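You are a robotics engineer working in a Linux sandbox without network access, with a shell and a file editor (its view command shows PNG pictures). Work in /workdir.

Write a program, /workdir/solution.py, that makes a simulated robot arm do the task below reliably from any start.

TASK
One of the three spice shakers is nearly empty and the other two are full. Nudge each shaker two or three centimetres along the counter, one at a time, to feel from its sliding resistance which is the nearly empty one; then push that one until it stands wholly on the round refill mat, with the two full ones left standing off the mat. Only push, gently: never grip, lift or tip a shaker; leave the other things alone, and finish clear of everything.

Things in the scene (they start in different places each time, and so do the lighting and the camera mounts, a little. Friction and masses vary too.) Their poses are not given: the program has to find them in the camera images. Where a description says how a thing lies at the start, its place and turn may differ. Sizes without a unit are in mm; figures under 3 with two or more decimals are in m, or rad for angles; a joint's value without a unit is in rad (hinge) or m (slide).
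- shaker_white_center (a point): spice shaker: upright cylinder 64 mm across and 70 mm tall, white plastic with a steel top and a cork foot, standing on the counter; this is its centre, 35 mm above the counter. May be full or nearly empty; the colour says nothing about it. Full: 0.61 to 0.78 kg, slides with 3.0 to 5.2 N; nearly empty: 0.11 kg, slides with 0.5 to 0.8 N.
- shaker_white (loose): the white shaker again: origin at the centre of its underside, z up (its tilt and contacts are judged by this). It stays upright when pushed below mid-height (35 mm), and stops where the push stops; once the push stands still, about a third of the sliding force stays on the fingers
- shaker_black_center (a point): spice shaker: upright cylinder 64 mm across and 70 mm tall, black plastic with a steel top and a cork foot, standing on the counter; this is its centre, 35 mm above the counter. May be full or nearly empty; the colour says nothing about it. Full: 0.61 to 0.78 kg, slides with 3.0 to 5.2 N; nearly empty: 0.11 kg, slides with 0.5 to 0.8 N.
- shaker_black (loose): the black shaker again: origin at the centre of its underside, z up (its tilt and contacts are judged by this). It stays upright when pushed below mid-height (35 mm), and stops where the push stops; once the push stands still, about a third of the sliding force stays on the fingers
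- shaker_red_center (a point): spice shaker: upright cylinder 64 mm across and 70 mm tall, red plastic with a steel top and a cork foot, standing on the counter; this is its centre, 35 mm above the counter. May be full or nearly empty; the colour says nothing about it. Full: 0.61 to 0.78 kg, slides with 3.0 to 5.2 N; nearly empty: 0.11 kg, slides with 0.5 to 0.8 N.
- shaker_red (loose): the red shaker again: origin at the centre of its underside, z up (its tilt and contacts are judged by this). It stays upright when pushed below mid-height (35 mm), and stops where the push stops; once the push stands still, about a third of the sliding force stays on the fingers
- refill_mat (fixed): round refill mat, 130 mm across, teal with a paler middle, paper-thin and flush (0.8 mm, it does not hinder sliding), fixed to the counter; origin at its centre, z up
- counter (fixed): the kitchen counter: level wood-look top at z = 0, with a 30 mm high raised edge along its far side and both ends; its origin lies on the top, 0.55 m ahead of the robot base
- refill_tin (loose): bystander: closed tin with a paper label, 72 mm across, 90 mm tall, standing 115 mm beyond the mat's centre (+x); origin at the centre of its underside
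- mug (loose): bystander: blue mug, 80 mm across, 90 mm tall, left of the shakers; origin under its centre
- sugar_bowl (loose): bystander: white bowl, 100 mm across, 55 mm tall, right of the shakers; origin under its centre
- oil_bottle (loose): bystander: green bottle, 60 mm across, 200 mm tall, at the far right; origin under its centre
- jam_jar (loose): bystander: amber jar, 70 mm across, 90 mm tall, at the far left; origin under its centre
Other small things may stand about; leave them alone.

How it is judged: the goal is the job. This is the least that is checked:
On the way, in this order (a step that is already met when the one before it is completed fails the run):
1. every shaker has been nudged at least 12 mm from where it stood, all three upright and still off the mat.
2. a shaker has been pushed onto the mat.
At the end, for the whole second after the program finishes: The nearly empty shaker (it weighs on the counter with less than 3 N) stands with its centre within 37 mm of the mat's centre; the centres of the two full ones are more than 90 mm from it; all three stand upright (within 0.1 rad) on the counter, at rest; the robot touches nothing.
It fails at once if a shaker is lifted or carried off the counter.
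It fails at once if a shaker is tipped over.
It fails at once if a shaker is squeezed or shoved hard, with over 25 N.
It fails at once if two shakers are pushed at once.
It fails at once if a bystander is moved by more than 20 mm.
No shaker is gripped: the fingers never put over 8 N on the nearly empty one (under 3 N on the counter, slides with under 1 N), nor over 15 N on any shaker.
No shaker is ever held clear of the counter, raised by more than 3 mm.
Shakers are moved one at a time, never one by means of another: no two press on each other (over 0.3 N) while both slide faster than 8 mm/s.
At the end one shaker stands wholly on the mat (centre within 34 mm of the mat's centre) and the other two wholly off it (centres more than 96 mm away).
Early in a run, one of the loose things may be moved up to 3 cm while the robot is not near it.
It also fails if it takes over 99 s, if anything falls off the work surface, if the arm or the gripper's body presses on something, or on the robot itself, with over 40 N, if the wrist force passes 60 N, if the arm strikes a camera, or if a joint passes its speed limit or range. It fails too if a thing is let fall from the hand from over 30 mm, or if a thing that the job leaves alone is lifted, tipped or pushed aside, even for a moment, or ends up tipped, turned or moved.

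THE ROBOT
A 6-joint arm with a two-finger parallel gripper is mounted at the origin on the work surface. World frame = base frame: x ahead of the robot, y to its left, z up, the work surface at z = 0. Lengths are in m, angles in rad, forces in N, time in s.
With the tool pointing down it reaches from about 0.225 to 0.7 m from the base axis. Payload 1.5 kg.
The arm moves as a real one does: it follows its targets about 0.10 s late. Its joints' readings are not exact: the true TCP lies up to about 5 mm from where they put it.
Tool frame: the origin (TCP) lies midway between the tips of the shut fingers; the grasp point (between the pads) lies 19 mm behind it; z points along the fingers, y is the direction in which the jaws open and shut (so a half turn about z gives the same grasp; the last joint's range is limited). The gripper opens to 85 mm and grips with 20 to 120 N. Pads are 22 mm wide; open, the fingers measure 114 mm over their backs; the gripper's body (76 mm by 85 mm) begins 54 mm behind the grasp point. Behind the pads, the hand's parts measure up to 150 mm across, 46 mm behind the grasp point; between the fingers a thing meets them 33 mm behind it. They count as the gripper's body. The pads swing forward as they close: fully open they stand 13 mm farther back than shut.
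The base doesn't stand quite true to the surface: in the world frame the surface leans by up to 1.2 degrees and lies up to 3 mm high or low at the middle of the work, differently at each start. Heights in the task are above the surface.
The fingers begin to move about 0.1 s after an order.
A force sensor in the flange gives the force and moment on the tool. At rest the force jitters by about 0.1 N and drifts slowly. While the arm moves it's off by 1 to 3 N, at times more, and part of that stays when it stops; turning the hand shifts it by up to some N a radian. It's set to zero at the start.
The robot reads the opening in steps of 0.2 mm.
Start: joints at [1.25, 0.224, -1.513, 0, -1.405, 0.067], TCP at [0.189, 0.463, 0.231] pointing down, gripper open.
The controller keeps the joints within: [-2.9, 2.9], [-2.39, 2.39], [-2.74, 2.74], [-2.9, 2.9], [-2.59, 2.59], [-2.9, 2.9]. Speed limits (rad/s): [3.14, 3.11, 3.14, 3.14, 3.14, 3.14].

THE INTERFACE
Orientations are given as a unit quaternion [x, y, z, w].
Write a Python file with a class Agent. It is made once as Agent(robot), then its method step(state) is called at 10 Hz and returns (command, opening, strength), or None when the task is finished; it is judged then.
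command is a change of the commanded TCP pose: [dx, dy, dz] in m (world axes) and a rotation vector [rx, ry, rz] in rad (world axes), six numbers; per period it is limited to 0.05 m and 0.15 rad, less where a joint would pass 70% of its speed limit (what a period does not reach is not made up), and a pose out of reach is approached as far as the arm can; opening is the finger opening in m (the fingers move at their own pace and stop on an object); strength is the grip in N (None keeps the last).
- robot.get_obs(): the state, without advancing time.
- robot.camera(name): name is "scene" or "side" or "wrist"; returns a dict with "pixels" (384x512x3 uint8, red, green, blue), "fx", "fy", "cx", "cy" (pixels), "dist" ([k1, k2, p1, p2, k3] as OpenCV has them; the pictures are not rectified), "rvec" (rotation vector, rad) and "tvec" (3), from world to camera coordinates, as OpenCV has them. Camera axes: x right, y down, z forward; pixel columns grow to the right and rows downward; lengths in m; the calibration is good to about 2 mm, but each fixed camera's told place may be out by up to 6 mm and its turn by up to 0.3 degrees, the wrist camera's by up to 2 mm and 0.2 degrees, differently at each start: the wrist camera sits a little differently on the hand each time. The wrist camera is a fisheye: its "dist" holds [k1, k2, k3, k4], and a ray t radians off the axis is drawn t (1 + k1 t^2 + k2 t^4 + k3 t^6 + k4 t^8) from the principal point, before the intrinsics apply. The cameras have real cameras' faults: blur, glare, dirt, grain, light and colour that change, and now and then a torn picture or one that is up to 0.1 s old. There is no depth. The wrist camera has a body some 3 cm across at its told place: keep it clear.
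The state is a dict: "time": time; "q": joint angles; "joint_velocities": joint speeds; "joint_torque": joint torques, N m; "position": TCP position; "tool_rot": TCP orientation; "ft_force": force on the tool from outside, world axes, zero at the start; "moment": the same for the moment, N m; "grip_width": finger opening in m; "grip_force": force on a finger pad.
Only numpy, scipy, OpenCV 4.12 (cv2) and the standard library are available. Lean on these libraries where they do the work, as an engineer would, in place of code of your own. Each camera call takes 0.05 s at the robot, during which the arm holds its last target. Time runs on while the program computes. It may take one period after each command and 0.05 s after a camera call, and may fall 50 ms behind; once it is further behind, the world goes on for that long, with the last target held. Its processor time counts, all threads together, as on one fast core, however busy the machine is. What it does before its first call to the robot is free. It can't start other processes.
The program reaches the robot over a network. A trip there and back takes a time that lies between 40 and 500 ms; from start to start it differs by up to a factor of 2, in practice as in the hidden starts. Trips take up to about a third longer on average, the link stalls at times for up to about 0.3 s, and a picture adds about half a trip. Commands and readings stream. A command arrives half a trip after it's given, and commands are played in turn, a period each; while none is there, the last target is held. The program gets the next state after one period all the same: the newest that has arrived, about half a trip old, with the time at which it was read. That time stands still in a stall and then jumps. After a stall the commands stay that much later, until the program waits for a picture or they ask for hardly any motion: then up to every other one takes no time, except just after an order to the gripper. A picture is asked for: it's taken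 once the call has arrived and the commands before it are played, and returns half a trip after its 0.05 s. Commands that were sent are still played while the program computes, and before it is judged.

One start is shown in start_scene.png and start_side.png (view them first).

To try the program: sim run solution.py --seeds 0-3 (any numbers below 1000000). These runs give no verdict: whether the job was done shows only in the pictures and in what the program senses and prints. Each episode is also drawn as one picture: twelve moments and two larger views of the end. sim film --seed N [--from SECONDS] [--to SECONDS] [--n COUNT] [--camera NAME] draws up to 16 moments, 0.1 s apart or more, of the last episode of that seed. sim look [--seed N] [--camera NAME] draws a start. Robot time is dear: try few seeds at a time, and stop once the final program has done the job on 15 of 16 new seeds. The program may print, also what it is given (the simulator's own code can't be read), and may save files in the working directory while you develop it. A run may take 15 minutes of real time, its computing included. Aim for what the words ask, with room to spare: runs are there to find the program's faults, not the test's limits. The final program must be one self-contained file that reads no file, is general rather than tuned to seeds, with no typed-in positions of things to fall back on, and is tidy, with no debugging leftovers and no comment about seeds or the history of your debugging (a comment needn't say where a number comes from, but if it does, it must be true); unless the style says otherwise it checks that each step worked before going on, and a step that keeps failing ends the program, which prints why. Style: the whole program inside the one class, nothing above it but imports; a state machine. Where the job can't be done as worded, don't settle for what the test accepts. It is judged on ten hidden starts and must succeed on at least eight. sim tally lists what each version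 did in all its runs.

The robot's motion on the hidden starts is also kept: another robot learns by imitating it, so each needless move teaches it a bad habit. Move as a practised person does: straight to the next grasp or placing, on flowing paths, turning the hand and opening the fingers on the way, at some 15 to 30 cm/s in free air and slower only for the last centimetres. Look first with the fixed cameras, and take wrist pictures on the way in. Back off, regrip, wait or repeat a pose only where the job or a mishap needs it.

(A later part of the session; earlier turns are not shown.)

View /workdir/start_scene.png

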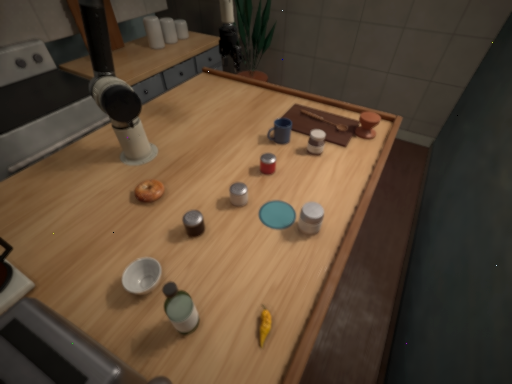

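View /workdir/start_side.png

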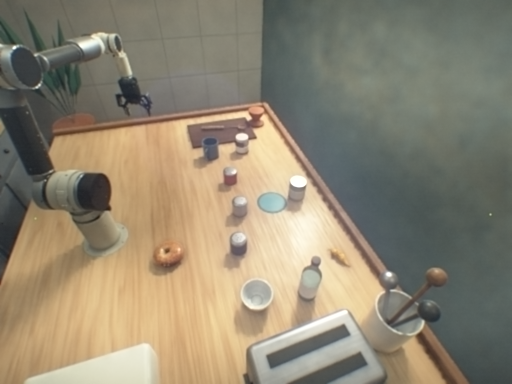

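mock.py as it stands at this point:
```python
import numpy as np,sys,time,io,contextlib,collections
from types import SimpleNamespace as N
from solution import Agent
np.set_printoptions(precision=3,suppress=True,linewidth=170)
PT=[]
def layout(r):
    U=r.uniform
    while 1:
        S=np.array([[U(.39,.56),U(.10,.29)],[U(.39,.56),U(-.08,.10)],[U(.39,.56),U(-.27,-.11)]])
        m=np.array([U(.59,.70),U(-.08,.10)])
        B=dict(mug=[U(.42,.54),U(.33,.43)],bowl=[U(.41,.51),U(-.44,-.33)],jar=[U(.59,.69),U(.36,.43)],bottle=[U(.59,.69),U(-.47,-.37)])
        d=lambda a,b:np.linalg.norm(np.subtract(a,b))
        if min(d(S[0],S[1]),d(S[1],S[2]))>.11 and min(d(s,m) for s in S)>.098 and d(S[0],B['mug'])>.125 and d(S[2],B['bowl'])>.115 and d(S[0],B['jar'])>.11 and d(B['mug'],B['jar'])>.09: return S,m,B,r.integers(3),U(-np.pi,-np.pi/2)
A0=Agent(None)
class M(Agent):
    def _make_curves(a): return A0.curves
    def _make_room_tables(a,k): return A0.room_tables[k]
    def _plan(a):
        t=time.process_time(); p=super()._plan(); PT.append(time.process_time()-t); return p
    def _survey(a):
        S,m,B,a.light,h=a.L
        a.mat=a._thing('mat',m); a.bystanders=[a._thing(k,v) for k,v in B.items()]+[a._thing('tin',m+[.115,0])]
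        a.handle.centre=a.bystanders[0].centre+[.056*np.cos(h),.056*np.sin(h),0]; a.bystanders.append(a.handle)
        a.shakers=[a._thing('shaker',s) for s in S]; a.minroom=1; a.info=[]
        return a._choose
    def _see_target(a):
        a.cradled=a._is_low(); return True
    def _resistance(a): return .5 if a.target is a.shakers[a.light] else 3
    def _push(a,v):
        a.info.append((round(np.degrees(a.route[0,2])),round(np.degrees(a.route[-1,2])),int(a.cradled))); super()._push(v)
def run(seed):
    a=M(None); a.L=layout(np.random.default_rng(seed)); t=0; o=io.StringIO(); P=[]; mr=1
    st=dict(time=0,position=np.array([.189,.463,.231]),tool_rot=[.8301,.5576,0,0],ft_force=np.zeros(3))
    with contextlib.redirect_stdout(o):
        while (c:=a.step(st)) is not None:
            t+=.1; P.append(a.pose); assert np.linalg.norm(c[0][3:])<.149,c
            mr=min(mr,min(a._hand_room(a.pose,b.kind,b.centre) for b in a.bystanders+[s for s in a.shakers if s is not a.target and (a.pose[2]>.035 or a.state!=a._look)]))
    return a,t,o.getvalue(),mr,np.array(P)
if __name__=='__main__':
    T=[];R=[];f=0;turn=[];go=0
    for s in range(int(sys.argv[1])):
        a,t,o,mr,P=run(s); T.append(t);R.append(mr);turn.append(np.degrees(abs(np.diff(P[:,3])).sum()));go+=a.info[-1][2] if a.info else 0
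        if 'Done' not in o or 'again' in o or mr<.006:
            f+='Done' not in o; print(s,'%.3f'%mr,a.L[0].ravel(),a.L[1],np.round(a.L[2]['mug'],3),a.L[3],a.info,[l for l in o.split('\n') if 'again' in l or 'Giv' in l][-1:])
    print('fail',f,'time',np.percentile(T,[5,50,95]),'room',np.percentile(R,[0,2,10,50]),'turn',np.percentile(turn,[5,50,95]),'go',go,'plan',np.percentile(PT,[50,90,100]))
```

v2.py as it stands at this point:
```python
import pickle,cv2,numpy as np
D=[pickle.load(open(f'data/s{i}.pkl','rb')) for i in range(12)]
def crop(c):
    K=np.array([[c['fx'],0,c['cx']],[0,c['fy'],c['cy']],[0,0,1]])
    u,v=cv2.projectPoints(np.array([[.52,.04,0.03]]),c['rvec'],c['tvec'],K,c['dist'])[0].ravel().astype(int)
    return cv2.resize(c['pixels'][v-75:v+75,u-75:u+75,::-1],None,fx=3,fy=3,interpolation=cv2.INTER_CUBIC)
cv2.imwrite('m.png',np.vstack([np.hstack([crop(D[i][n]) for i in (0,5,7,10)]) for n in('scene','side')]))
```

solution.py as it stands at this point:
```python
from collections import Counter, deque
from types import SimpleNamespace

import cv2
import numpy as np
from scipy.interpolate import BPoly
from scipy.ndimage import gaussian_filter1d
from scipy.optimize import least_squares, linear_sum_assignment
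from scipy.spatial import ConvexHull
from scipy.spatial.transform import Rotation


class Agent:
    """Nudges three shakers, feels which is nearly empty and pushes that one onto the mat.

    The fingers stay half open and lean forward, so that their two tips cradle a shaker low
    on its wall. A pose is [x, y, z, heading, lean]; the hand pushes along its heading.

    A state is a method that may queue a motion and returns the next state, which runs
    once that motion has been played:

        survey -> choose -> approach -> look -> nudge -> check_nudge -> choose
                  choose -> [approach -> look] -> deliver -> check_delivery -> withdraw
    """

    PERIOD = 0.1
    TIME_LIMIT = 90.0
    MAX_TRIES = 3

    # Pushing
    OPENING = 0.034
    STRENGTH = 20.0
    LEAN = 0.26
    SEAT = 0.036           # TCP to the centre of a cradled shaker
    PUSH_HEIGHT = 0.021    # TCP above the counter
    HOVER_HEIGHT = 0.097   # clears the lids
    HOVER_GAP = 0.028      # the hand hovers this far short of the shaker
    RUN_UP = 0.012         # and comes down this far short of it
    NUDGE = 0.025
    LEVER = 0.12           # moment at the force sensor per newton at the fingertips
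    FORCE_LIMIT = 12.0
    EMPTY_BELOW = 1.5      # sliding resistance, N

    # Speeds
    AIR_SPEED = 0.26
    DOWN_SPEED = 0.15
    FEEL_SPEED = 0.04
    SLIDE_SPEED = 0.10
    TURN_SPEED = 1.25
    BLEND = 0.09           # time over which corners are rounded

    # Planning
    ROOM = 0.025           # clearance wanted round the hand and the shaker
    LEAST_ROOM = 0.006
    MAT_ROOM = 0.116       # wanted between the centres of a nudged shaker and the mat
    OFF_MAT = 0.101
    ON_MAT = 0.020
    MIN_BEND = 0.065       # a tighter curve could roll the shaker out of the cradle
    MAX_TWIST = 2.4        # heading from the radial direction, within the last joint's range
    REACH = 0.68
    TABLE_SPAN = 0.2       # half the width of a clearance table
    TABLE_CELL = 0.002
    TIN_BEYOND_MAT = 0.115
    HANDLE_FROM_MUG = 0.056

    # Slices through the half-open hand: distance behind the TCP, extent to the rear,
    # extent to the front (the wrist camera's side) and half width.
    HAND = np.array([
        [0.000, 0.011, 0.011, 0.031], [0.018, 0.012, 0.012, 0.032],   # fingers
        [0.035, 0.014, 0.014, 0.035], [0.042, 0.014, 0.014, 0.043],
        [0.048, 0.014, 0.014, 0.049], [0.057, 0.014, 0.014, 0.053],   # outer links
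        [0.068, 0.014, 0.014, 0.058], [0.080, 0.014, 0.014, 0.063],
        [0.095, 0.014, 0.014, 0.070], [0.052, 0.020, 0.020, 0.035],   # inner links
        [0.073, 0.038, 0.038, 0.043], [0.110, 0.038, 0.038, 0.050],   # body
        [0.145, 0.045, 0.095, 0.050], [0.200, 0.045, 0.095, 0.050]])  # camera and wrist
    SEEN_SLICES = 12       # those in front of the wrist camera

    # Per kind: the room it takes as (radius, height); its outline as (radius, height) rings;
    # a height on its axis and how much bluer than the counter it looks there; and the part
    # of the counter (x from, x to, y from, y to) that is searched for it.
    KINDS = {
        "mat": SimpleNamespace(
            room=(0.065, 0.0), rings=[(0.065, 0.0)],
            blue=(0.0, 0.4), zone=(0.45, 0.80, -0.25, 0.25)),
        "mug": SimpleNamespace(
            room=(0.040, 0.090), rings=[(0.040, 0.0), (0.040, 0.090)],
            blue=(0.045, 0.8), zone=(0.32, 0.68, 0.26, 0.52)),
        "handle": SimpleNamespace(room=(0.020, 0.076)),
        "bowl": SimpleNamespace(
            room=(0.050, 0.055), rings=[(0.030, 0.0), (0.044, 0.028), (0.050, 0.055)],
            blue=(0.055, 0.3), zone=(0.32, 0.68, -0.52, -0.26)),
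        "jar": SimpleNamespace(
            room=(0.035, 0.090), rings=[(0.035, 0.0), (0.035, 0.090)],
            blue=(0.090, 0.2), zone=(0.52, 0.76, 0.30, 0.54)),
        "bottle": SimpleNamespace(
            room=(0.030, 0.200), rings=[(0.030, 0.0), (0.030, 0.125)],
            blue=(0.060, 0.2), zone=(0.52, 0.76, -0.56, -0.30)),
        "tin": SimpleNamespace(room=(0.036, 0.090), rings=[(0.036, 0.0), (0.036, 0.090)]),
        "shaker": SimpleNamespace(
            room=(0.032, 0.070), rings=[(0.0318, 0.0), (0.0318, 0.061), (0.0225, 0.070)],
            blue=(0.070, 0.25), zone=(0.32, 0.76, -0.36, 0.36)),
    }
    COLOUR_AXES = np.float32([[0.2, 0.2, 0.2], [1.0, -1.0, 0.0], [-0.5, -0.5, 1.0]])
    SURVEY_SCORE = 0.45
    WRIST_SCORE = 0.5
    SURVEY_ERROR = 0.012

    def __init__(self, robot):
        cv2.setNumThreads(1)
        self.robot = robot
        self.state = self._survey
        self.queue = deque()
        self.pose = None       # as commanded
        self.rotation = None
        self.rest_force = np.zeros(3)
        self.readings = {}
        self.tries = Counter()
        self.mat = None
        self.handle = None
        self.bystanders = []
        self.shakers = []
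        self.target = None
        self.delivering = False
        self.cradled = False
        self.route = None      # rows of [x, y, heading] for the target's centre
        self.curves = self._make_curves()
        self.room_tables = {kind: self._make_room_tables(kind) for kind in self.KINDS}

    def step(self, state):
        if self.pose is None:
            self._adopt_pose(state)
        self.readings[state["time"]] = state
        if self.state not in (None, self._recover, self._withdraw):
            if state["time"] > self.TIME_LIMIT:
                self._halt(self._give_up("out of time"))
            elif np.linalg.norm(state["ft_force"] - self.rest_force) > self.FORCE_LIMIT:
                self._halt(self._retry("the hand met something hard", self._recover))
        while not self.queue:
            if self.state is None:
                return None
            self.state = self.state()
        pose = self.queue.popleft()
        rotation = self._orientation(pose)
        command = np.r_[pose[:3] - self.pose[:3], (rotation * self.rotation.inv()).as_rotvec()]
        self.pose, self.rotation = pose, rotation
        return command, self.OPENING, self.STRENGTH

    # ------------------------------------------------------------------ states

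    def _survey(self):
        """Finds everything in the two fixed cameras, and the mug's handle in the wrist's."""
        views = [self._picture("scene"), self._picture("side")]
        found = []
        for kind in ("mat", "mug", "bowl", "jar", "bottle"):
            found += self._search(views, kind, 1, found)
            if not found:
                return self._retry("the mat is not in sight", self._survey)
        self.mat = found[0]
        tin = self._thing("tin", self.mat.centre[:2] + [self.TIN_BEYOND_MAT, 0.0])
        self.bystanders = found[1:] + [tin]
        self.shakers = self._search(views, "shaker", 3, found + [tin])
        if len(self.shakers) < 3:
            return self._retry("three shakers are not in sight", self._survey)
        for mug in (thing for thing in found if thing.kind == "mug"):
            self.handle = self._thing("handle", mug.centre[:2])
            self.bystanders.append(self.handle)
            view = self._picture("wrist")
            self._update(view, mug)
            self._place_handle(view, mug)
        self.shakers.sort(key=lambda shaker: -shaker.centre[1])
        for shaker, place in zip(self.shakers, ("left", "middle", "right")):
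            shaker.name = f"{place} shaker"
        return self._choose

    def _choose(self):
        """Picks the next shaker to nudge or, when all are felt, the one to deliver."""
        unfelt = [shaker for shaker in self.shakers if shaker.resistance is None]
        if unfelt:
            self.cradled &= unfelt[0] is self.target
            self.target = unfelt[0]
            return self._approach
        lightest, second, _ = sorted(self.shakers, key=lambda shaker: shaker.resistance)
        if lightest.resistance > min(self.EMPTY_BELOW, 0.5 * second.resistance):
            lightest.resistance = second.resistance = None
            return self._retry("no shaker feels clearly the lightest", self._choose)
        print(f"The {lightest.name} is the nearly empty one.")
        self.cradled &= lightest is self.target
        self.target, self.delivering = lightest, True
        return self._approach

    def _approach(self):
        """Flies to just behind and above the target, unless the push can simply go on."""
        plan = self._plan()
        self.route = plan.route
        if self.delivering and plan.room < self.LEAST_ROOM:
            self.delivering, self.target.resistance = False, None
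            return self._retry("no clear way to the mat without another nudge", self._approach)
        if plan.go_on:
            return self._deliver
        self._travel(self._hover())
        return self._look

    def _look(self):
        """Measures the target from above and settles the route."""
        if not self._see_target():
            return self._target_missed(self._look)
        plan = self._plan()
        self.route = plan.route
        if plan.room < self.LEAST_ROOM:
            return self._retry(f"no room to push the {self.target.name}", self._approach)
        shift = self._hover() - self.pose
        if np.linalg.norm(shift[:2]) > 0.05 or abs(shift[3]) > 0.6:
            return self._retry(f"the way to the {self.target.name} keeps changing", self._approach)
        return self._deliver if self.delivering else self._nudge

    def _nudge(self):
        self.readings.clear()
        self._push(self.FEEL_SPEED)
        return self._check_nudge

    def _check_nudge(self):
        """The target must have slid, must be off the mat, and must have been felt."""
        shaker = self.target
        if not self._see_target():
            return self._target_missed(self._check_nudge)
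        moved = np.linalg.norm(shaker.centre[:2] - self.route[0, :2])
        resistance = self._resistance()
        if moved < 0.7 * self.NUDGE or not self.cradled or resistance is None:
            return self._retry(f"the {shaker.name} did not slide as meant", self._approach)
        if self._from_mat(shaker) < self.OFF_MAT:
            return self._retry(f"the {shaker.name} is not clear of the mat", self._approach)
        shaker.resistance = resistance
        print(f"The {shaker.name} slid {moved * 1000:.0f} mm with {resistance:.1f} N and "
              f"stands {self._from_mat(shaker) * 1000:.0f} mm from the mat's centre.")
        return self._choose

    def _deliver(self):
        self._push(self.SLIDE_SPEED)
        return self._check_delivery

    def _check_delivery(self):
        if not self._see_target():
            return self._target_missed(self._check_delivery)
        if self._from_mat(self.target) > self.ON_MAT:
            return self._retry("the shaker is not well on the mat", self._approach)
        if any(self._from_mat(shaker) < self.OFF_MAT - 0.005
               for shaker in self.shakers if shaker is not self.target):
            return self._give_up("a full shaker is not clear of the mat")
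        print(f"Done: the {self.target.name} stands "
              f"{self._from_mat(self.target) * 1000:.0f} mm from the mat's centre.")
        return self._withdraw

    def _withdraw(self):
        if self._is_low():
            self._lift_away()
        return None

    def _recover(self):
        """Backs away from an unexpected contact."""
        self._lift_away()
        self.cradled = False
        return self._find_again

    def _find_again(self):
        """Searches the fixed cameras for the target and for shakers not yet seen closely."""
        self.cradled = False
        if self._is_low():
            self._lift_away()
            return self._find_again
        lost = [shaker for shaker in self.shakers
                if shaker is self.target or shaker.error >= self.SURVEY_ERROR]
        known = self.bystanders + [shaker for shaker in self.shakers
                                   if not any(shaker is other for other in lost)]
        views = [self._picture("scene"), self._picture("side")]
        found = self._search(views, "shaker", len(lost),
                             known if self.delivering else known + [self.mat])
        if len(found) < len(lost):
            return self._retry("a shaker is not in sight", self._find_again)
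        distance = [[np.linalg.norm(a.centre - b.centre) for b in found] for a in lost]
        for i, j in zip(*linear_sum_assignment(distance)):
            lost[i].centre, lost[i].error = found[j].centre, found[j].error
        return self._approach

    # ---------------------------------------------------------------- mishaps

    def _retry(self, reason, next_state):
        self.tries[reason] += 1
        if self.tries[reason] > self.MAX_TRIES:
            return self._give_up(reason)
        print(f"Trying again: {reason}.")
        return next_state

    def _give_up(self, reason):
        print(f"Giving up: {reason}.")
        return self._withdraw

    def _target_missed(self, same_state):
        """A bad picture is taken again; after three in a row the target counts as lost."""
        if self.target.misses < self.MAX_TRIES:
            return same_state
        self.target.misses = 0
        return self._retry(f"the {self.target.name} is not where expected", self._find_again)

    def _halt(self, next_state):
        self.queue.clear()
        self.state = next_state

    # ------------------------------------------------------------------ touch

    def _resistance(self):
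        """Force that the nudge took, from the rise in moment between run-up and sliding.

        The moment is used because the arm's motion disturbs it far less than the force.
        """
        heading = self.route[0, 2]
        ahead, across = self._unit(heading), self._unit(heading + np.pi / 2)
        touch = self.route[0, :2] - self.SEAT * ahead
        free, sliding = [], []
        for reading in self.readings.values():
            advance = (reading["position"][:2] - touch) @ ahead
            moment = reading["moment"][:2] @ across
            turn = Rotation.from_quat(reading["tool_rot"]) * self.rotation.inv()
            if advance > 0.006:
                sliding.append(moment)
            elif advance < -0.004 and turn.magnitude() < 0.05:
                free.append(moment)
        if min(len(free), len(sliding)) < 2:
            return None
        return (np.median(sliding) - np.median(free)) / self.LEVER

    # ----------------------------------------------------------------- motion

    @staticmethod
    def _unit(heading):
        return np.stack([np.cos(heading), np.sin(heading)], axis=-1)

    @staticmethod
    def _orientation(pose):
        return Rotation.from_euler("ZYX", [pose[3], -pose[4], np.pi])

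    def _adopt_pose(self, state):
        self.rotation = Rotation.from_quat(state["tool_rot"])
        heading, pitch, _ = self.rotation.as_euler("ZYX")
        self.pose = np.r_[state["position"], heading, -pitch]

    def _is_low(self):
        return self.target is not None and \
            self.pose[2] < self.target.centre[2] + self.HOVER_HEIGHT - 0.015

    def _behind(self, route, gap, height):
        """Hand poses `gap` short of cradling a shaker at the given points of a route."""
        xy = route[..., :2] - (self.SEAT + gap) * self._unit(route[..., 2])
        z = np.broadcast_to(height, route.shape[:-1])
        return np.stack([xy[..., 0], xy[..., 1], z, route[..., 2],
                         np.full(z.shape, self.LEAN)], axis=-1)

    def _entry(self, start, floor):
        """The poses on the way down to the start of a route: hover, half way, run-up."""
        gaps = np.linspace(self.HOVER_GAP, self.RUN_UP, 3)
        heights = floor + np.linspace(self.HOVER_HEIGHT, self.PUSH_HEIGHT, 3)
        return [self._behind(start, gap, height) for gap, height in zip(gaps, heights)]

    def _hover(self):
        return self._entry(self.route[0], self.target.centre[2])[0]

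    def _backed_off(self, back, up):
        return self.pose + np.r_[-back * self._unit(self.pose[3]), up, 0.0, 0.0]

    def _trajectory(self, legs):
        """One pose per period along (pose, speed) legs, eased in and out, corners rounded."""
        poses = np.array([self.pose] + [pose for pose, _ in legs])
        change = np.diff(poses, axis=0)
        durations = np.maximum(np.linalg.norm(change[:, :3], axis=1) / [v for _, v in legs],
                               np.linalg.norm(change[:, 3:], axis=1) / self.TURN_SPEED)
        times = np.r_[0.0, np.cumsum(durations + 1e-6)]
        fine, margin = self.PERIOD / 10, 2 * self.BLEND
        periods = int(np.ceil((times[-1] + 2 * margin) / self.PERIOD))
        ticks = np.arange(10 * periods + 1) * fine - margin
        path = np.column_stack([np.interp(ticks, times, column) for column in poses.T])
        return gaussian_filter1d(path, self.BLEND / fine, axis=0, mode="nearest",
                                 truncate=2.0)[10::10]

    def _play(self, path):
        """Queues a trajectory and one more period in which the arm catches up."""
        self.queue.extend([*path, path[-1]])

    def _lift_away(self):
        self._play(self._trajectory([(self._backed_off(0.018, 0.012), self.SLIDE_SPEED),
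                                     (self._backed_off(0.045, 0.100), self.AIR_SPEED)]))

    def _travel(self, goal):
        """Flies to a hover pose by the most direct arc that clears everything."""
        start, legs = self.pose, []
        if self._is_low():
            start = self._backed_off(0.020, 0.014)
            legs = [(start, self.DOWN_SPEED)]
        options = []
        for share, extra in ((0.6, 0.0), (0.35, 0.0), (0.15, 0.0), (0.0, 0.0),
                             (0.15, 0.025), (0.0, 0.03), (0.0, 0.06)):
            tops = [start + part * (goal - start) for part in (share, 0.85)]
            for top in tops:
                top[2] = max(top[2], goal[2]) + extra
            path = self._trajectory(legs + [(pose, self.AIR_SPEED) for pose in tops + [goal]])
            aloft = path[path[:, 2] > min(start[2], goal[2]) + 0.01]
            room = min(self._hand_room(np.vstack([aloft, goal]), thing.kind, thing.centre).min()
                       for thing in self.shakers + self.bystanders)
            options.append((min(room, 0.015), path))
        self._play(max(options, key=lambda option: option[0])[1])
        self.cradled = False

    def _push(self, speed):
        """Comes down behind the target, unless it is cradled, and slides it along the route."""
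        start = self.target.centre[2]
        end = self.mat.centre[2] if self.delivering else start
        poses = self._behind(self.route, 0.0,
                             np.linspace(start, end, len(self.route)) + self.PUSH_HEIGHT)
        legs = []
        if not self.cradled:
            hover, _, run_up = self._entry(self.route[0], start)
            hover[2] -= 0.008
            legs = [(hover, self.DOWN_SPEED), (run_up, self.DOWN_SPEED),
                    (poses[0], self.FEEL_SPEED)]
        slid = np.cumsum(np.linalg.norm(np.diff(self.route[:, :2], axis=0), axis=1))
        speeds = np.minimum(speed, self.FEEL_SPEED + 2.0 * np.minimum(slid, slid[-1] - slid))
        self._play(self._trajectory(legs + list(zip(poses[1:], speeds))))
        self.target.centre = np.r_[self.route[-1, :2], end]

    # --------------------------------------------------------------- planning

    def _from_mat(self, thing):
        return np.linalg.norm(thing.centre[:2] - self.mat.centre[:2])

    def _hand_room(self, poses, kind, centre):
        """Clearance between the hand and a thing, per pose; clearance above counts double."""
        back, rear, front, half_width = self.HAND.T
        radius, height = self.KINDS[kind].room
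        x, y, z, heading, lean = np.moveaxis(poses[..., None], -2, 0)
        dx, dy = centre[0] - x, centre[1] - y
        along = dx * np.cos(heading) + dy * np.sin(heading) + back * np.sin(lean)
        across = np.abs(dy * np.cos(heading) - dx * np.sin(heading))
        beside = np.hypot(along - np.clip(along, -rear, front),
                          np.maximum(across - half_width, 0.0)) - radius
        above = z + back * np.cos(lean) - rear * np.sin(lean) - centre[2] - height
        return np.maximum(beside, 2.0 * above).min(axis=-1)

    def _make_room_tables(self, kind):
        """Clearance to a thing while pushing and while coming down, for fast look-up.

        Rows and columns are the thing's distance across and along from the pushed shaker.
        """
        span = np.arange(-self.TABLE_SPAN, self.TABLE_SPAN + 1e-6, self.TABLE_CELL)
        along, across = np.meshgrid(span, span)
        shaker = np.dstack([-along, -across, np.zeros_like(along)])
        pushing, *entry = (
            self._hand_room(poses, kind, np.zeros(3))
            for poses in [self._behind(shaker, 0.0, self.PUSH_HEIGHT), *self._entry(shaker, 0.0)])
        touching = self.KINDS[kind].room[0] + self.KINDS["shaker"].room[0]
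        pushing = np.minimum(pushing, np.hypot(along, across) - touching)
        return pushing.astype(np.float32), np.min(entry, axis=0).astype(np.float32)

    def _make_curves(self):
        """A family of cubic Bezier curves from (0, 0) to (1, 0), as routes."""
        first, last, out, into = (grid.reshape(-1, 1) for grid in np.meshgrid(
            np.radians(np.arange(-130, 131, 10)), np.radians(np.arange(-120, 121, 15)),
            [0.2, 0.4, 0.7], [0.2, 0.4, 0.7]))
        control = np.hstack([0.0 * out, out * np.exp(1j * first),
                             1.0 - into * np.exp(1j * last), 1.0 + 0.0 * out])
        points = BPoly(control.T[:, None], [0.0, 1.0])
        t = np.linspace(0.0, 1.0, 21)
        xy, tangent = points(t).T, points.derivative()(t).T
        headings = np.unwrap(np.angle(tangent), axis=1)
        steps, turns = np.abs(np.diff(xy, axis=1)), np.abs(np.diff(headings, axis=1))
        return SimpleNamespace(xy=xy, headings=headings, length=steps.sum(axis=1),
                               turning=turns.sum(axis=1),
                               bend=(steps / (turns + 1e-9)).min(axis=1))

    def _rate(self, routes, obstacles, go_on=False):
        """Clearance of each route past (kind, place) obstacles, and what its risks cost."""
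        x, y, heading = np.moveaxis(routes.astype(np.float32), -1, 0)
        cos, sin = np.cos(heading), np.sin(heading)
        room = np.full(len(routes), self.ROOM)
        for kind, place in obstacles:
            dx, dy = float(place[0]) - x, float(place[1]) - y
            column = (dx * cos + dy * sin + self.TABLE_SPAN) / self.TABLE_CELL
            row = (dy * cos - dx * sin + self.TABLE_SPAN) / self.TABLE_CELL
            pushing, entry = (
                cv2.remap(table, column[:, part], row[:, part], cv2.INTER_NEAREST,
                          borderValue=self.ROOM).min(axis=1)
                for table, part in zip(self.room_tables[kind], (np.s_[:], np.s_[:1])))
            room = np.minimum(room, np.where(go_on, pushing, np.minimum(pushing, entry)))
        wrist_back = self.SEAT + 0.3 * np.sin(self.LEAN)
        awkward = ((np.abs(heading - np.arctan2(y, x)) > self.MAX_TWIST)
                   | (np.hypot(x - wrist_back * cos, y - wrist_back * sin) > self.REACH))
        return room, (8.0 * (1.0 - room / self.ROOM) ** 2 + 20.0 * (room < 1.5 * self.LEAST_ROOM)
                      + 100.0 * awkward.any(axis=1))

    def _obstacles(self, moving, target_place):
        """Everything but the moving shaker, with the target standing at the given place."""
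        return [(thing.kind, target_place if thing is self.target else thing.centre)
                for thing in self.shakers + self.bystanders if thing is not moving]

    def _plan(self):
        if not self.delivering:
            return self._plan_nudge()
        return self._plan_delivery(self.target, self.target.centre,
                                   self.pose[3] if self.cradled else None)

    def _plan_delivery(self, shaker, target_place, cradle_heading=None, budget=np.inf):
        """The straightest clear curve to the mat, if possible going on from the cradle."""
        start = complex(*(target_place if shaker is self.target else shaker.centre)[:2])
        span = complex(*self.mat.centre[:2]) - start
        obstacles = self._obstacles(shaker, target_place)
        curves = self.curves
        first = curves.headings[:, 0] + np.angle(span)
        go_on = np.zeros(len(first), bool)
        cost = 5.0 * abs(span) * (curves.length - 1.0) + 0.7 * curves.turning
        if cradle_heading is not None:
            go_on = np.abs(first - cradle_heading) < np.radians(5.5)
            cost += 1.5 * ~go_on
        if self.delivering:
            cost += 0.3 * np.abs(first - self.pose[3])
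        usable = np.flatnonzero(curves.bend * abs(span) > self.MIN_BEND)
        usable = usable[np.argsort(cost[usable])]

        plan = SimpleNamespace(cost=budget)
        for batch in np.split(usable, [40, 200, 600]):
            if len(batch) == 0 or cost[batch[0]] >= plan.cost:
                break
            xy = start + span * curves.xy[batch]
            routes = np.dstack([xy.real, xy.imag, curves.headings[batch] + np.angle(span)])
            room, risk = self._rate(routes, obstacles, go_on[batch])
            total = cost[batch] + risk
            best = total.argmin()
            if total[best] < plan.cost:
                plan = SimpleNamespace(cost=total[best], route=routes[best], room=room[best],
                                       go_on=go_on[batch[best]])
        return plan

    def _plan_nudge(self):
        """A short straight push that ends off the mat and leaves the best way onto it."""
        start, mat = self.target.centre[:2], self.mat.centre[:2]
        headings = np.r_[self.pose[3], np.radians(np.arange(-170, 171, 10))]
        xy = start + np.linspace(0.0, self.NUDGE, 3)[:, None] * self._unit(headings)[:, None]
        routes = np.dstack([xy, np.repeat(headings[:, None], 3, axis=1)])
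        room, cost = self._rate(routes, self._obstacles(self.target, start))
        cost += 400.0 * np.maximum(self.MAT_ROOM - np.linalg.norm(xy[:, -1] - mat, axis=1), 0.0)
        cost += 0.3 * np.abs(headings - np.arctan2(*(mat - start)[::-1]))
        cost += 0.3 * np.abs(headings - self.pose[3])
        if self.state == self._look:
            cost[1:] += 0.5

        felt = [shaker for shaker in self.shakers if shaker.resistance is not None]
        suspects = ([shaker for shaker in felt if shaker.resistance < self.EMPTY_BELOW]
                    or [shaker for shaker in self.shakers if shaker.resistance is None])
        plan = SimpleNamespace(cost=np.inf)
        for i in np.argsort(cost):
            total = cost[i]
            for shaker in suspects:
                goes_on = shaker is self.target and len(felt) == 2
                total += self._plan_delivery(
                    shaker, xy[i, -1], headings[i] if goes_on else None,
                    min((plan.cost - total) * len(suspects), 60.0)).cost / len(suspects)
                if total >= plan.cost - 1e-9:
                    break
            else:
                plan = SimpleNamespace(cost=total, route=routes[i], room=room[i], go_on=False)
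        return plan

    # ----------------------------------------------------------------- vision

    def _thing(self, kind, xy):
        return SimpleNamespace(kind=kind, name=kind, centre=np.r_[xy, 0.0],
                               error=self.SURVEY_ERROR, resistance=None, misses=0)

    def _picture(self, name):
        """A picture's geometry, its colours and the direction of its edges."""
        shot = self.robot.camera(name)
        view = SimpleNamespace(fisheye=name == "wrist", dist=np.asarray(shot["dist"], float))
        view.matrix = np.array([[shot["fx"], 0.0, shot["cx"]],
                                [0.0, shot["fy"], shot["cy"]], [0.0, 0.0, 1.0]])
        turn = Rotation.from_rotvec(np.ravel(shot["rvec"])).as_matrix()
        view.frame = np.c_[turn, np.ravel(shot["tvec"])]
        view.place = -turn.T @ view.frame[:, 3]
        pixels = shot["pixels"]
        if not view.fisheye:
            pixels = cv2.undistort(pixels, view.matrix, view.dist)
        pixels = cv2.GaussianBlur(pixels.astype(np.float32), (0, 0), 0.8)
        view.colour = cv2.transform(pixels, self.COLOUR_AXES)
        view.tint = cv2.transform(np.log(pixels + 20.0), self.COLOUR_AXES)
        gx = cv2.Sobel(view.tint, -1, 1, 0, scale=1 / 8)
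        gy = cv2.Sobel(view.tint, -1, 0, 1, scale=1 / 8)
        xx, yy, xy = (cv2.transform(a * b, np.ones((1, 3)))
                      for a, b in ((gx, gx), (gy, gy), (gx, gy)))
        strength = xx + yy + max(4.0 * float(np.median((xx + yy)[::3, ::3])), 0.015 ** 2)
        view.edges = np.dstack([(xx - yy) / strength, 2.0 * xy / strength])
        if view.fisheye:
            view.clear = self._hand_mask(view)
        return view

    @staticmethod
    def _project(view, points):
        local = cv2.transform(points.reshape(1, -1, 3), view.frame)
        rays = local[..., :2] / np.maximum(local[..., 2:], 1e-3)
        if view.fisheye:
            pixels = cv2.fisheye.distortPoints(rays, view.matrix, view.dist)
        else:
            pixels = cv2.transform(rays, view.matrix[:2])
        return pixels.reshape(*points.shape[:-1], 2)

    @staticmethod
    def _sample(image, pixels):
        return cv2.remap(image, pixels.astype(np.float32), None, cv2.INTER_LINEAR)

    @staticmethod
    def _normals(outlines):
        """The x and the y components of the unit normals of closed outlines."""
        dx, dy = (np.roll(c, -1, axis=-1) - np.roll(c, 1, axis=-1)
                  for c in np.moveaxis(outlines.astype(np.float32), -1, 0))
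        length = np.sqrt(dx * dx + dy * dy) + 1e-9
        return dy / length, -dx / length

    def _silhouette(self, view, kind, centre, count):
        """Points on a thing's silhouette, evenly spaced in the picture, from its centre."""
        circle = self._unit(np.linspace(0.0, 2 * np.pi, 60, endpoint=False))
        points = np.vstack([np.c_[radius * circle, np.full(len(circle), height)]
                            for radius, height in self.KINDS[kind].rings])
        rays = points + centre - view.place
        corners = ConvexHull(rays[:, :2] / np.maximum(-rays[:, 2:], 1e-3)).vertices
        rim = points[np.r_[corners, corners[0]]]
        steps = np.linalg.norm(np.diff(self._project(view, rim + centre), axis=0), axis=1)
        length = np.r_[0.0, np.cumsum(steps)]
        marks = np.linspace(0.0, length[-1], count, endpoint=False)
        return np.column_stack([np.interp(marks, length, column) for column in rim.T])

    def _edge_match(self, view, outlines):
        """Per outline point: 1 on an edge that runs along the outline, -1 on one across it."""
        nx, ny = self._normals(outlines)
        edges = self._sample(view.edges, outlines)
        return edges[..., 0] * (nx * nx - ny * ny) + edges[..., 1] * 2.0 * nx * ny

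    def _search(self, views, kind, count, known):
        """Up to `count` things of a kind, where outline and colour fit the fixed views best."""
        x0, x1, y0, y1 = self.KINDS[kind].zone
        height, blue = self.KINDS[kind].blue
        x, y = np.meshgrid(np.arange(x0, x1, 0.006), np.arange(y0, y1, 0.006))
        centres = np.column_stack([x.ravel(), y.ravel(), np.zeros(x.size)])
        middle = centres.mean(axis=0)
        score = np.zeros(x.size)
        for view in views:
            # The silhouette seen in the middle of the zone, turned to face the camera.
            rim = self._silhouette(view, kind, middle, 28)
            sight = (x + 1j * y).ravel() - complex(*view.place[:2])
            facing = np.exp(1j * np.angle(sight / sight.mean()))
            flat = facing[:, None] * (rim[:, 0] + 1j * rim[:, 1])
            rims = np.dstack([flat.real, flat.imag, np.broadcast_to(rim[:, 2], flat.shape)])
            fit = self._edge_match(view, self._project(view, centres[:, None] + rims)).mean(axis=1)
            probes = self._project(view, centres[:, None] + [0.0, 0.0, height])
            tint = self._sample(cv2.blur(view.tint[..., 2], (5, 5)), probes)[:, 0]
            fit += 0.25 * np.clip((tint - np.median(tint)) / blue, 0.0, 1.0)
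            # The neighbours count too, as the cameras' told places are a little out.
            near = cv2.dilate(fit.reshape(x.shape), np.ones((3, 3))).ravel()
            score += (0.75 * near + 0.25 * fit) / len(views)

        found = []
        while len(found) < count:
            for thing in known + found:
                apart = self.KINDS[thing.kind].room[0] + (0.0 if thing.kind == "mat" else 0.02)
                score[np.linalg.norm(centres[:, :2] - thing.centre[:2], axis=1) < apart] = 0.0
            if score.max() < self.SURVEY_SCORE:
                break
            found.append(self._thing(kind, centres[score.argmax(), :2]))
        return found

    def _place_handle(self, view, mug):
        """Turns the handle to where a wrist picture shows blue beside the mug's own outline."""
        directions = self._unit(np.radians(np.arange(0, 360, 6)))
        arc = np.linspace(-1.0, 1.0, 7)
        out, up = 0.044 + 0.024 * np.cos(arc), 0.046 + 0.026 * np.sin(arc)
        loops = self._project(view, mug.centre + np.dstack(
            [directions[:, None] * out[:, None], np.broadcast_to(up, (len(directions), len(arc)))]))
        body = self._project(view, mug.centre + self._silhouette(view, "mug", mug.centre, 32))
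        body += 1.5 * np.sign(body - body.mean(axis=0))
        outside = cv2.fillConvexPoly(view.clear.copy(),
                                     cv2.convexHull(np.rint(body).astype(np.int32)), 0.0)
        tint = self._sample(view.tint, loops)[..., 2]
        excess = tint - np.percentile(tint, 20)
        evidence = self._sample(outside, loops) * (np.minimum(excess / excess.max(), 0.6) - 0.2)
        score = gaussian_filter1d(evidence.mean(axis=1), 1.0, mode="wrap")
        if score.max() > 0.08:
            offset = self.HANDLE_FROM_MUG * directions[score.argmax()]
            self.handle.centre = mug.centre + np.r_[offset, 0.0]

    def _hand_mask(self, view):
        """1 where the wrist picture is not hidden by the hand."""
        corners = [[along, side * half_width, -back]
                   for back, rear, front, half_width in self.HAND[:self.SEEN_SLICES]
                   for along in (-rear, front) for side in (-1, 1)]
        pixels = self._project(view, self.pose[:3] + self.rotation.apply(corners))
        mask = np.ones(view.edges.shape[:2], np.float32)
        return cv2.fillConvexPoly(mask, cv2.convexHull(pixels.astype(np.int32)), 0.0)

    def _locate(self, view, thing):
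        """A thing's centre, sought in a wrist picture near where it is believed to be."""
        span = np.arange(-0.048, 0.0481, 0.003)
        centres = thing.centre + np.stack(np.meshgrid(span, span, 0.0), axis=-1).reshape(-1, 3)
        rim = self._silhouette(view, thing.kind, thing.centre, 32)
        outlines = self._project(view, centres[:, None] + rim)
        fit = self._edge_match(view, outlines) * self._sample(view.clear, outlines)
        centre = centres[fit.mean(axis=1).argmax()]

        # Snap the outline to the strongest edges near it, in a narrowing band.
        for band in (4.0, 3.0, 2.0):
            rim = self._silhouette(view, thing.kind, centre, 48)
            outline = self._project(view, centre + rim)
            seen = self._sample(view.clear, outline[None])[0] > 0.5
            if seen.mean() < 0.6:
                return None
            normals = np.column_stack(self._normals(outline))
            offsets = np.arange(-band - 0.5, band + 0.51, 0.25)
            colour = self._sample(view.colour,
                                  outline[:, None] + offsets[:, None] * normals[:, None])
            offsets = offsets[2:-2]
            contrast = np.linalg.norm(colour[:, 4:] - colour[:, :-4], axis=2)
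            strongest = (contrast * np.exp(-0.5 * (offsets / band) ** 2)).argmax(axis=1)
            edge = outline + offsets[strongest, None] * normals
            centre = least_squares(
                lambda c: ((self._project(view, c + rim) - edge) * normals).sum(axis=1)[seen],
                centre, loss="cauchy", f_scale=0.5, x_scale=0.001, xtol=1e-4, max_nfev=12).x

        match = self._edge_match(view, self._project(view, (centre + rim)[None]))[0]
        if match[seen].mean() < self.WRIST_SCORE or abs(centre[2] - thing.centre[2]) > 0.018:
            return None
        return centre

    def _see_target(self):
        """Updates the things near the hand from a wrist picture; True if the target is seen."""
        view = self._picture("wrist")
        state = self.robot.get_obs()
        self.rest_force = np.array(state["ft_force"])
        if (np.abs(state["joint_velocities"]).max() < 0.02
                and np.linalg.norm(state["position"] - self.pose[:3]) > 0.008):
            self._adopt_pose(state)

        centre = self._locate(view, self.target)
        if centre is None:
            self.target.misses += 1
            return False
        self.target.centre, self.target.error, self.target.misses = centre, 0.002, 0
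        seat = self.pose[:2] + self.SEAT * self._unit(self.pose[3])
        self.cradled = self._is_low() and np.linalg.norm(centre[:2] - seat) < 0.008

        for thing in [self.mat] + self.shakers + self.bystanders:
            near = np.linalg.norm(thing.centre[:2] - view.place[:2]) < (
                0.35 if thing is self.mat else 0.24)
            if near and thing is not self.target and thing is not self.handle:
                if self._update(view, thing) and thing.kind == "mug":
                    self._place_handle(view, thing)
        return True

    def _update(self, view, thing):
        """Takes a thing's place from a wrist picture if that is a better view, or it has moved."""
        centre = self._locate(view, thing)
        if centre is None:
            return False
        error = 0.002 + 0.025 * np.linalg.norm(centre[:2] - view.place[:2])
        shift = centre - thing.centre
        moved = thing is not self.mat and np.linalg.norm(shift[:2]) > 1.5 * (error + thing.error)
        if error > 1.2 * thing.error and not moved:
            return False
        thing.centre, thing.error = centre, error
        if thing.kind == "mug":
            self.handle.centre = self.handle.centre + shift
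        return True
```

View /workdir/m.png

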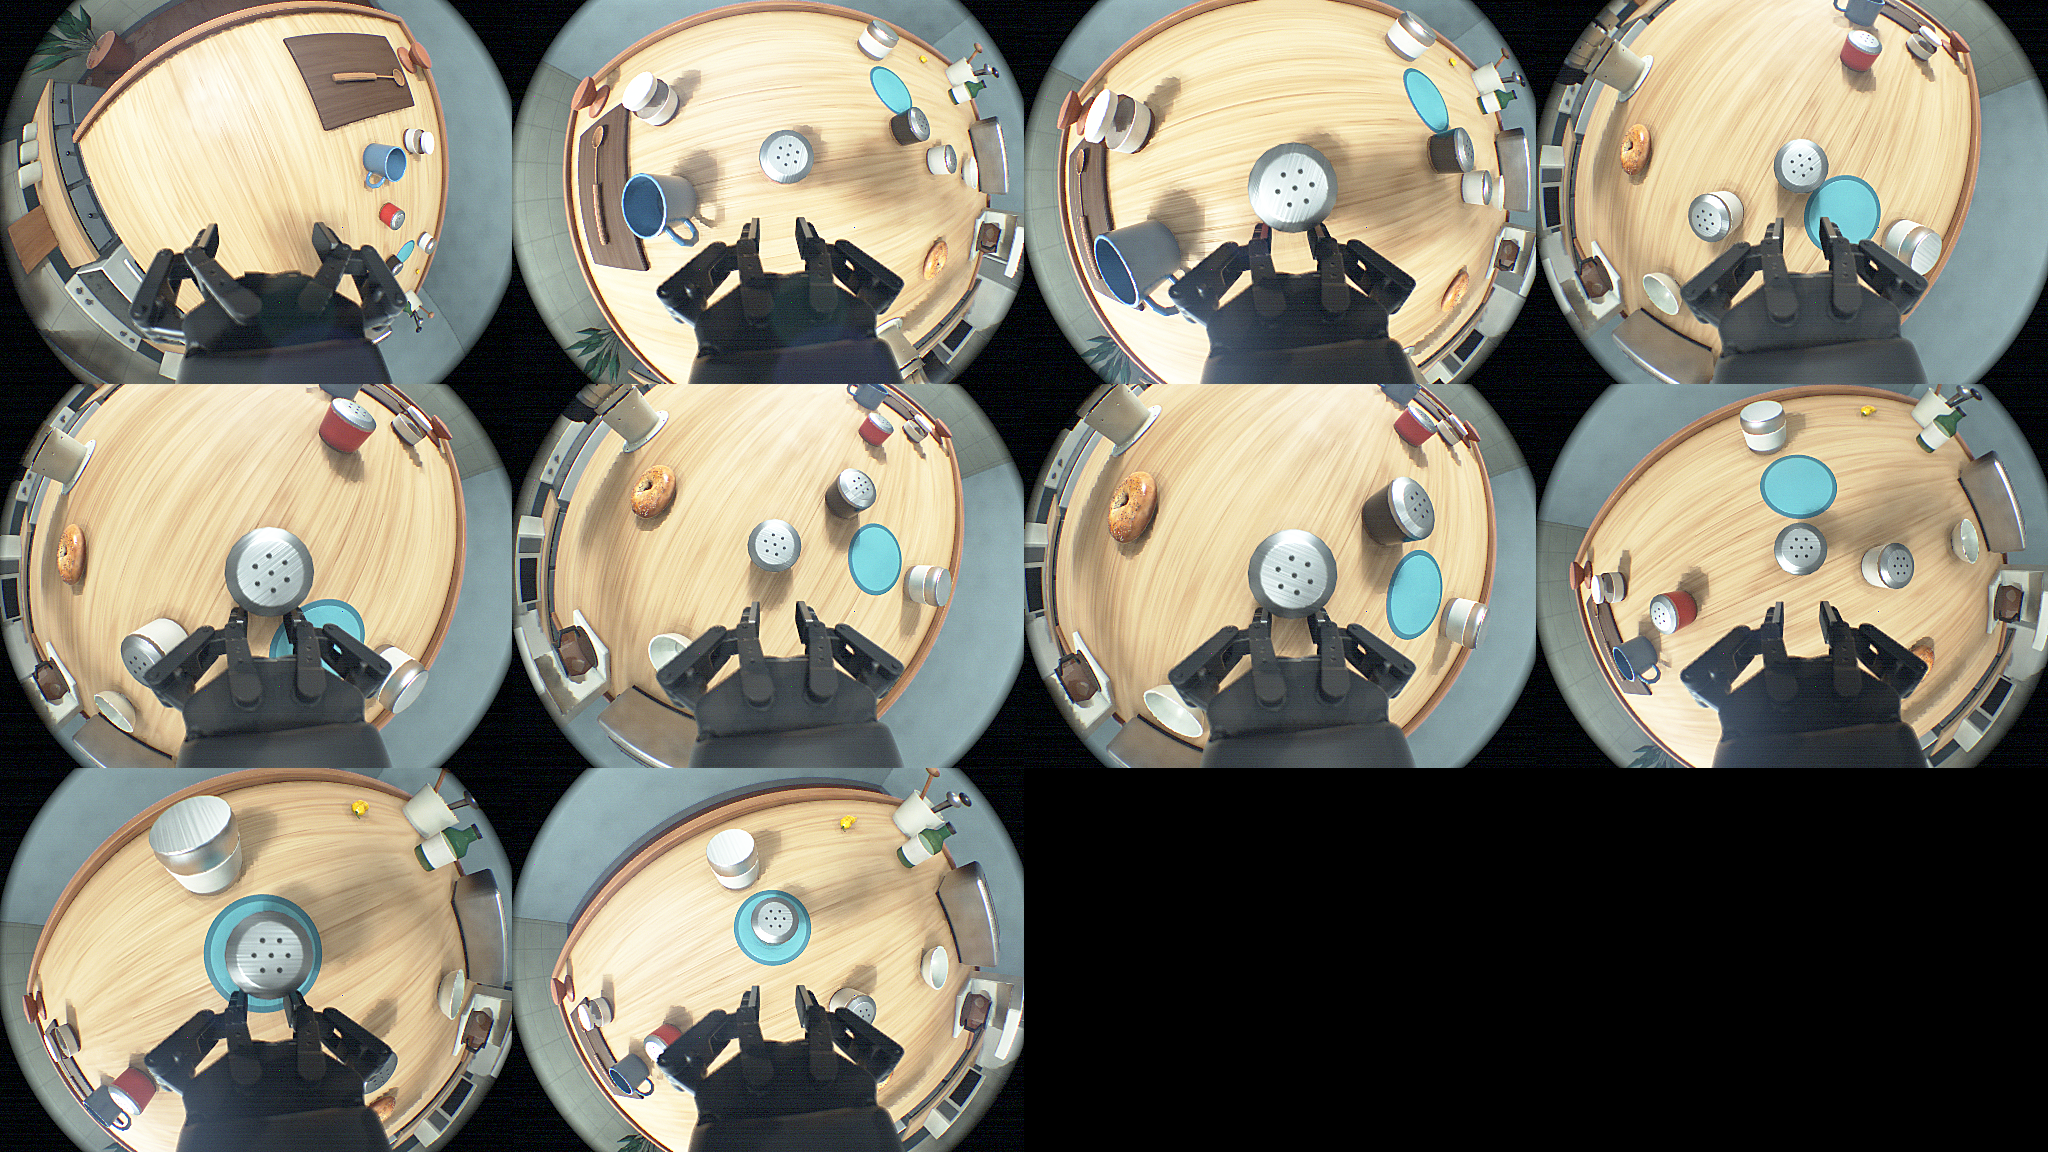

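```bash
cd /workdir; python3 - <<'E'
s=open('solution.py').read()
def rep(a,b):
    global s
    assert s.count(a)==1,a
    s=s.replace(a,b)
def between(a,b,new):
    global s
    i=s.index(a); j=s.index(b,i); s=s[:i]+new+s[j:]
rep('''    TURN_SPEED = 1.25
''','''    TURN_SPEED = 1.3
    TWIST_SPEED = 1.5      # heading against the radial direction, which the last joint makes
''')
rep('''        durations = np.maximum(np.linalg.norm(change[:, :3], axis=1) / [v for _, v in legs],
                               np.linalg.norm(change[:, 3:], axis=1) / self.TURN_SPEED)
''','''        twist = np.diff(poses[:, 3] - np.arctan2(poses[:, 1], poses[:, 0]))
        durations = np.max([np.linalg.norm(change[:, :3], axis=1) / [v for _, v in legs],
                            np.linalg.norm(change[:, 3:], axis=1) / self.TURN_SPEED,
                            np.abs(twist) / self.TWIST_SPEED], axis=0)
''')
between("        corners = [[along","    def _locate",'''        corners = np.array([[[along, side * half_width, -back]
                             for along in (-rear, front) for side in (-1, 1)]
                            for back, rear, front, half_width in self.HAND[:self.SEEN_SLICES]])
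        pixels = self._project(view, self.pose[:3] + corners @ self.rotation.as_matrix().T)
        mask = np.ones(view.edges.shape[:2], np.float32)
        for pair in np.concatenate([pixels[:-1], pixels[1:]], axis=1):
            cv2.fillConvexPoly(mask, cv2.convexHull(pair.astype(np.int32)), 0.0)
        return mask

''')
rep("if seen.mean() < 0.6:","if seen.mean() < 0.5:")
rep('''        if (np.abs(state["joint_velocities"]).max() < 0.02
                and np.linalg.norm(state["position"] - self.pose[:3]) > 0.008):
            self._adopt_pose(state)
''','''        fell_short = (np.linalg.norm(state["position"] - self.pose[:3]) > 0.008
                      or self._turned_from_command(state) > 0.08)
        if fell_short and np.abs(state["joint_velocities"]).max() < 0.04:
            self._adopt_pose(state)
''')
rep('''            turn = Rotation.from_quat(reading["tool_rot"]) * self.rotation.inv()
''','')
rep("turn.magnitude() < 0.05","self._turned_from_command(reading) < 0.05")
rep('''    def _is_low(self):''','''    def _turned_from_command(self, state):
        return (Rotation.from_quat(state["tool_rot"]) * self.rotation.inv()).magnitude()

    def _is_low(self):''')
open('solution.py','w').write(s)
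m=open('mock.py').read()
m=m.replace("a.handle.centre=a.bystanders[0].centre+[.056*np.cos(h),.056*np.sin(h),0]","a.handle=a._thing('handle',a.bystanders[0].centre[:2]+[.056*np.cos(h),.056*np.sin(h)])")
open('mock.py','w').write(m)
E
python3 mock.py 400 > mock.txt 2>&1 &
cat > t3.py <<'E'
import pickle,numpy as np,cv2,types
src=open('solution.py').read()
src=src.replace("            if score.max() < self.SURVEY_SCORE:","            LOG.append((kind,round(float(score.max()),2)))\n            if score.max() < self.SURVEY_SCORE:")
src=src.replace("        if score.max() > 0.08:","        LOG.append(('h',round(float(score.max()),2),int(score.argmax()*6-360)))\n        if score.max() > 0.08:")
src=src.replace("        if match[seen].mean() <","        LOG.append((thing.kind,round(float(match[seen].mean()),2)))\n        if match[seen].mean() <")
LOG=[];g={'LOG':LOG};exec(src,g);Agent=g['Agent']
class R:
    f=None
    def camera(s,n):
        c=dict(s.d[n])
        if s.f: c['pixels']=np.clip(s.f(c['pixels'].astype(np.float32)),0,255).astype(np.uint8)
        return c
r=R();a=Agent(r);rng=np.random.default_rng(0)
if __name__=='__main__':
  F={'none':None,'noise':lambda p:p+rng.normal(0,10,p.shape),'blur':lambda p:cv2.GaussianBlur(p,(0,0),1.5),'bright':lambda p:p*1.35,'dark':lambda p:p*.45+rng.normal(0,3,p.shape),'haze':lambda p:p*.55+110}
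  ref={}
  for k,f in F.items():
    r.f=f; print(k)
    for i in range(12):
        r.d=pickle.load(open(f'data/s{i}.pkl','rb')); a._adopt_pose(r.d['state']); LOG.clear(); a.tries.clear(); a._survey(); L=list(LOG)
        P=np.array([t.centre for t in [a.mat]+a.shakers]); ref.setdefault(i,P)
        LOG.clear(); a._search([a._picture('scene'),a._picture('side')],'shaker',1,[a.mat]+a.shakers+a.bystanders)
        if k=='none': print(i,[x[1:] for x in L],'next',LOG[0][1])
        else: print('  ',i,min(x[1] for x in L[:5]),L[7][1],LOG[0][1],L[-1][1:],'BAD' if P.shape!=ref[i].shape or abs(P-ref[i]).max()>.013 else '',end=';' if i%4<3 else '\n')
E
python3 t3.py; wait; cat mock.txt
```

```text
none
0 [(0.92,), (0.75,), (0.91,), (0.73,), (0.74,), (0.93,), (0.92,), (0.76,), (0.8,), (0.16, -138)] next 0.45
1 [(1.23,), (0.88,), (1.16,), (0.89,), (0.95,), (1.13,), (1.05,), (0.89,), (0.76,), (0.2, -132)] next 0.55
2 [(1.2,), (0.84,), (1.14,), (0.98,), (0.9,), (1.08,), (1.0,), (0.98,), (0.84,), (0.14, -120)] next 0.48
3 [(1.18,), (0.8,), (1.1,), (0.89,), (0.94,), (1.09,), (1.08,), (0.89,), (0.87,), (0.05, -120)] next 0.42
4 [(1.18,), (0.89,), (1.08,), (0.89,), (0.92,), (1.01,), (1.0,), (0.87,), (0.76,), (0.09, -132)] next 0.41
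5 [(0.97,), (0.69,), (0.85,), (0.75,), (0.5,), (0.9,), (0.88,), (0.6,), (0.86,), (0.16, -114)] next 0.4
6 [(1.19,), (0.87,), (0.88,), (0.78,), (0.67,), (0.96,), (0.95,), (0.87,), (0.69,), (0.14, -126)] next 0.38
7 [(1.13,), (0.95,), (1.05,), (0.91,), (0.85,), (1.03,), (0.99,), (0.85,), (0.78,), (0.07, -114)] next 0.42
8 [(1.21,), (1.01,), (1.12,), (0.93,), (0.86,), (1.03,), (1.02,), (0.97,), (0.8,), (0.13, -120)] next 0.46
9 [(1.16,), (0.84,), (1.13,), (0.88,), (0.82,), (1.03,), (0.99,), (0.98,), (0.78,), (0.16, -168)] next 0.53
10 [(1.22,), (0.91,), (1.13,), (0.86,), (0.89,), (1.09,), (1.08,), (0.88,), (0.83,), (0.19, -120)] next 0.42
11 [(1.21,), (0.95,), (1.12,), (0.95,), (0.93,), (1.07,), (1.01,), (0.99,), (0.72,), (0.02, -174)] next 0.35
noise
   0 0.5 0.48 0.35 (0.16, -138) ;   1 0.55 0.45 0.39 (0.19, -132) ;   2 0.48 0.52 0.33 (0.09, -120) ;   3 0.48 0.47 0.29 (0.05, -120) 
Trying again: three shakers are not in sight.
   4 0.51 0.44 0.44 (0.44,) BAD;   5 0.39 0.46 0.33 (0.16, -114) ;   6 0.43 0.49 0.3 (0.11, -126) ;Trying again: three shakers are not in sight.
   7 0.39 0.41 0.35 (0.41,) BAD
   8 0.53 0.51 0.4 (0.13, -120) ;   9 0.49 0.53 0.36 (0.17, -168) ;   10 0.51 0.47 0.32 (0.15, -120) ;   11 0.53 0.5 0.26 (0.03, -174) 
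blur
   0 0.77 0.78 0.42 (0.21, -144) ;   1 0.85 0.81 0.53 (0.25, -132) ;   2 0.82 0.9 0.43 (0.09, -120) ;   3 0.77 0.79 0.42 (0.05, -120) 
   4 0.88 0.8 0.45 (0.09, -132) ;   5 0.53 0.56 0.47 (0.24, -114) ;   6 0.7 0.85 0.42 (0.13, -120) ;   7 0.76 0.76 0.46 (0.05, -114) 
   8 0.81 0.92 0.48 (0.12, -120) ;   9 0.77 0.92 0.59 (0.2, -168) ;   10 0.83 0.85 0.44 (0.17, -120) ;   11 0.89 0.9 0.39 (0.03, -174) 
bright
   0 0.64 0.6 0.37 (0.02, -138) ;   1 0.86 0.86 0.54 (0.2, -132) ;   2 0.78 0.83 0.44 (0.13, -120) ;   3 0.78 0.84 0.43 (0.04, -120) 
   4 0.88 0.82 0.4 (0.08, -132) ;Trying again: the mat is not in sight.
39 0.010 [ 0.486  0.285  0.525 -0.059  0.535 -0.226] [ 0.618 -0.005] [0.513 0.41 ] 0 [(160, 160, 0), (130, 130, 0), (70, 70, 0), (140, 140, 0), (120, 120, 0), (-50, -50, 0)] ['Giving up: no clear way to the mat without another nudge.']
54 0.012 [ 0.53   0.279  0.426  0.039  0.506 -0.138] [ 0.602 -0.076] [0.455 0.392] 0 [(10, 10, 0), (10, 10, 0), (-60, -60, 0)] ['Giving up: no room to push the shaker.']
56 0.009 [ 0.546  0.25   0.458  0.059  0.416 -0.162] [ 0.663 -0.045] [0.477 0.356] 0 [(68, 68, 0), (20, 20, 0), (20, 20, 0), (70, 70, 0), (60, 60, 0), (100, 100, 0)] ['Giving up: no clear way to the mat without another nudge.']
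68 0.009 [ 0.462  0.209  0.5    0.086  0.433 -0.254] [ 0.633 -0.041] [0.485 0.338] 0 [(160, 160, 0), (0, 0, 0), (0, 0, 0), (150, 150, 0), (-30, -30, 0), (150, 150, 0)] ['Giving up: no clear way to the mat without another nudge.']
124 0.006 [ 0.503  0.233  0.399 -0.069  0.551 -0.23 ] [ 0.635 -0.03 ] [0.456 0.367] 0 [(10, 10, 0), (10, 10, 0), (20, 20, 0), (2, -83, 0)] []
174 0.006 [ 0.461  0.28   0.538 -0.028  0.439 -0.216] [ 0.634 -0.062] [0.426 0.43 ] 0 [(20, 20, 0), (100, 100, 0), (10, 10, 0), (13, -97, 0)] []
256 0.012 [ 0.512  0.288  0.559  0.004  0.415 -0.214] [0.614 0.092] [0.489 0.42 ] 0 [(20, 20, 0), (-60, -60, 0), (-60, -60, 0)] ['Giving up: no room to push the shaker.']
347 0.012 [ 0.521  0.195  0.554  0.073  0.497 -0.161] [0.645 0.034] [0.435 0.39 ] 1 [(-40, -40, 0), (140, 140, 0), (110, 110, 0), (140, 140, 0)] ['Giving up: no room to push the shaker.']
380 0.005 [ 0.5    0.239  0.506 -0.014  0.459 -0.22 ] [ 0.654 -0.045] [0.48  0.414] 0 [(-20, -20, 0), (-20, -20, 0), (10, 10, 0), (-25, -80, 0)] []
fail 6 time [15.3  17.75 20.9 ] room [0.005 0.009 0.011 0.012] turn [ 59.114 148.46  345.343] go 122 plan [0.004 0.04  0.223]
Traceback (most recent call last):
  File "/workdir/t3.py", line 24, in <module>
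    else: print('  ',i,min(x[1] for x in L[:5]),L[7][1],LOG[0][1],L[-1][1:],'BAD' if P.shape!=ref[i].shape or abs(P-ref[i]).max()>.013 else '',end=';' if i%4<3 else '\n')
                                                ~^^^
IndexError: list index out of range
```

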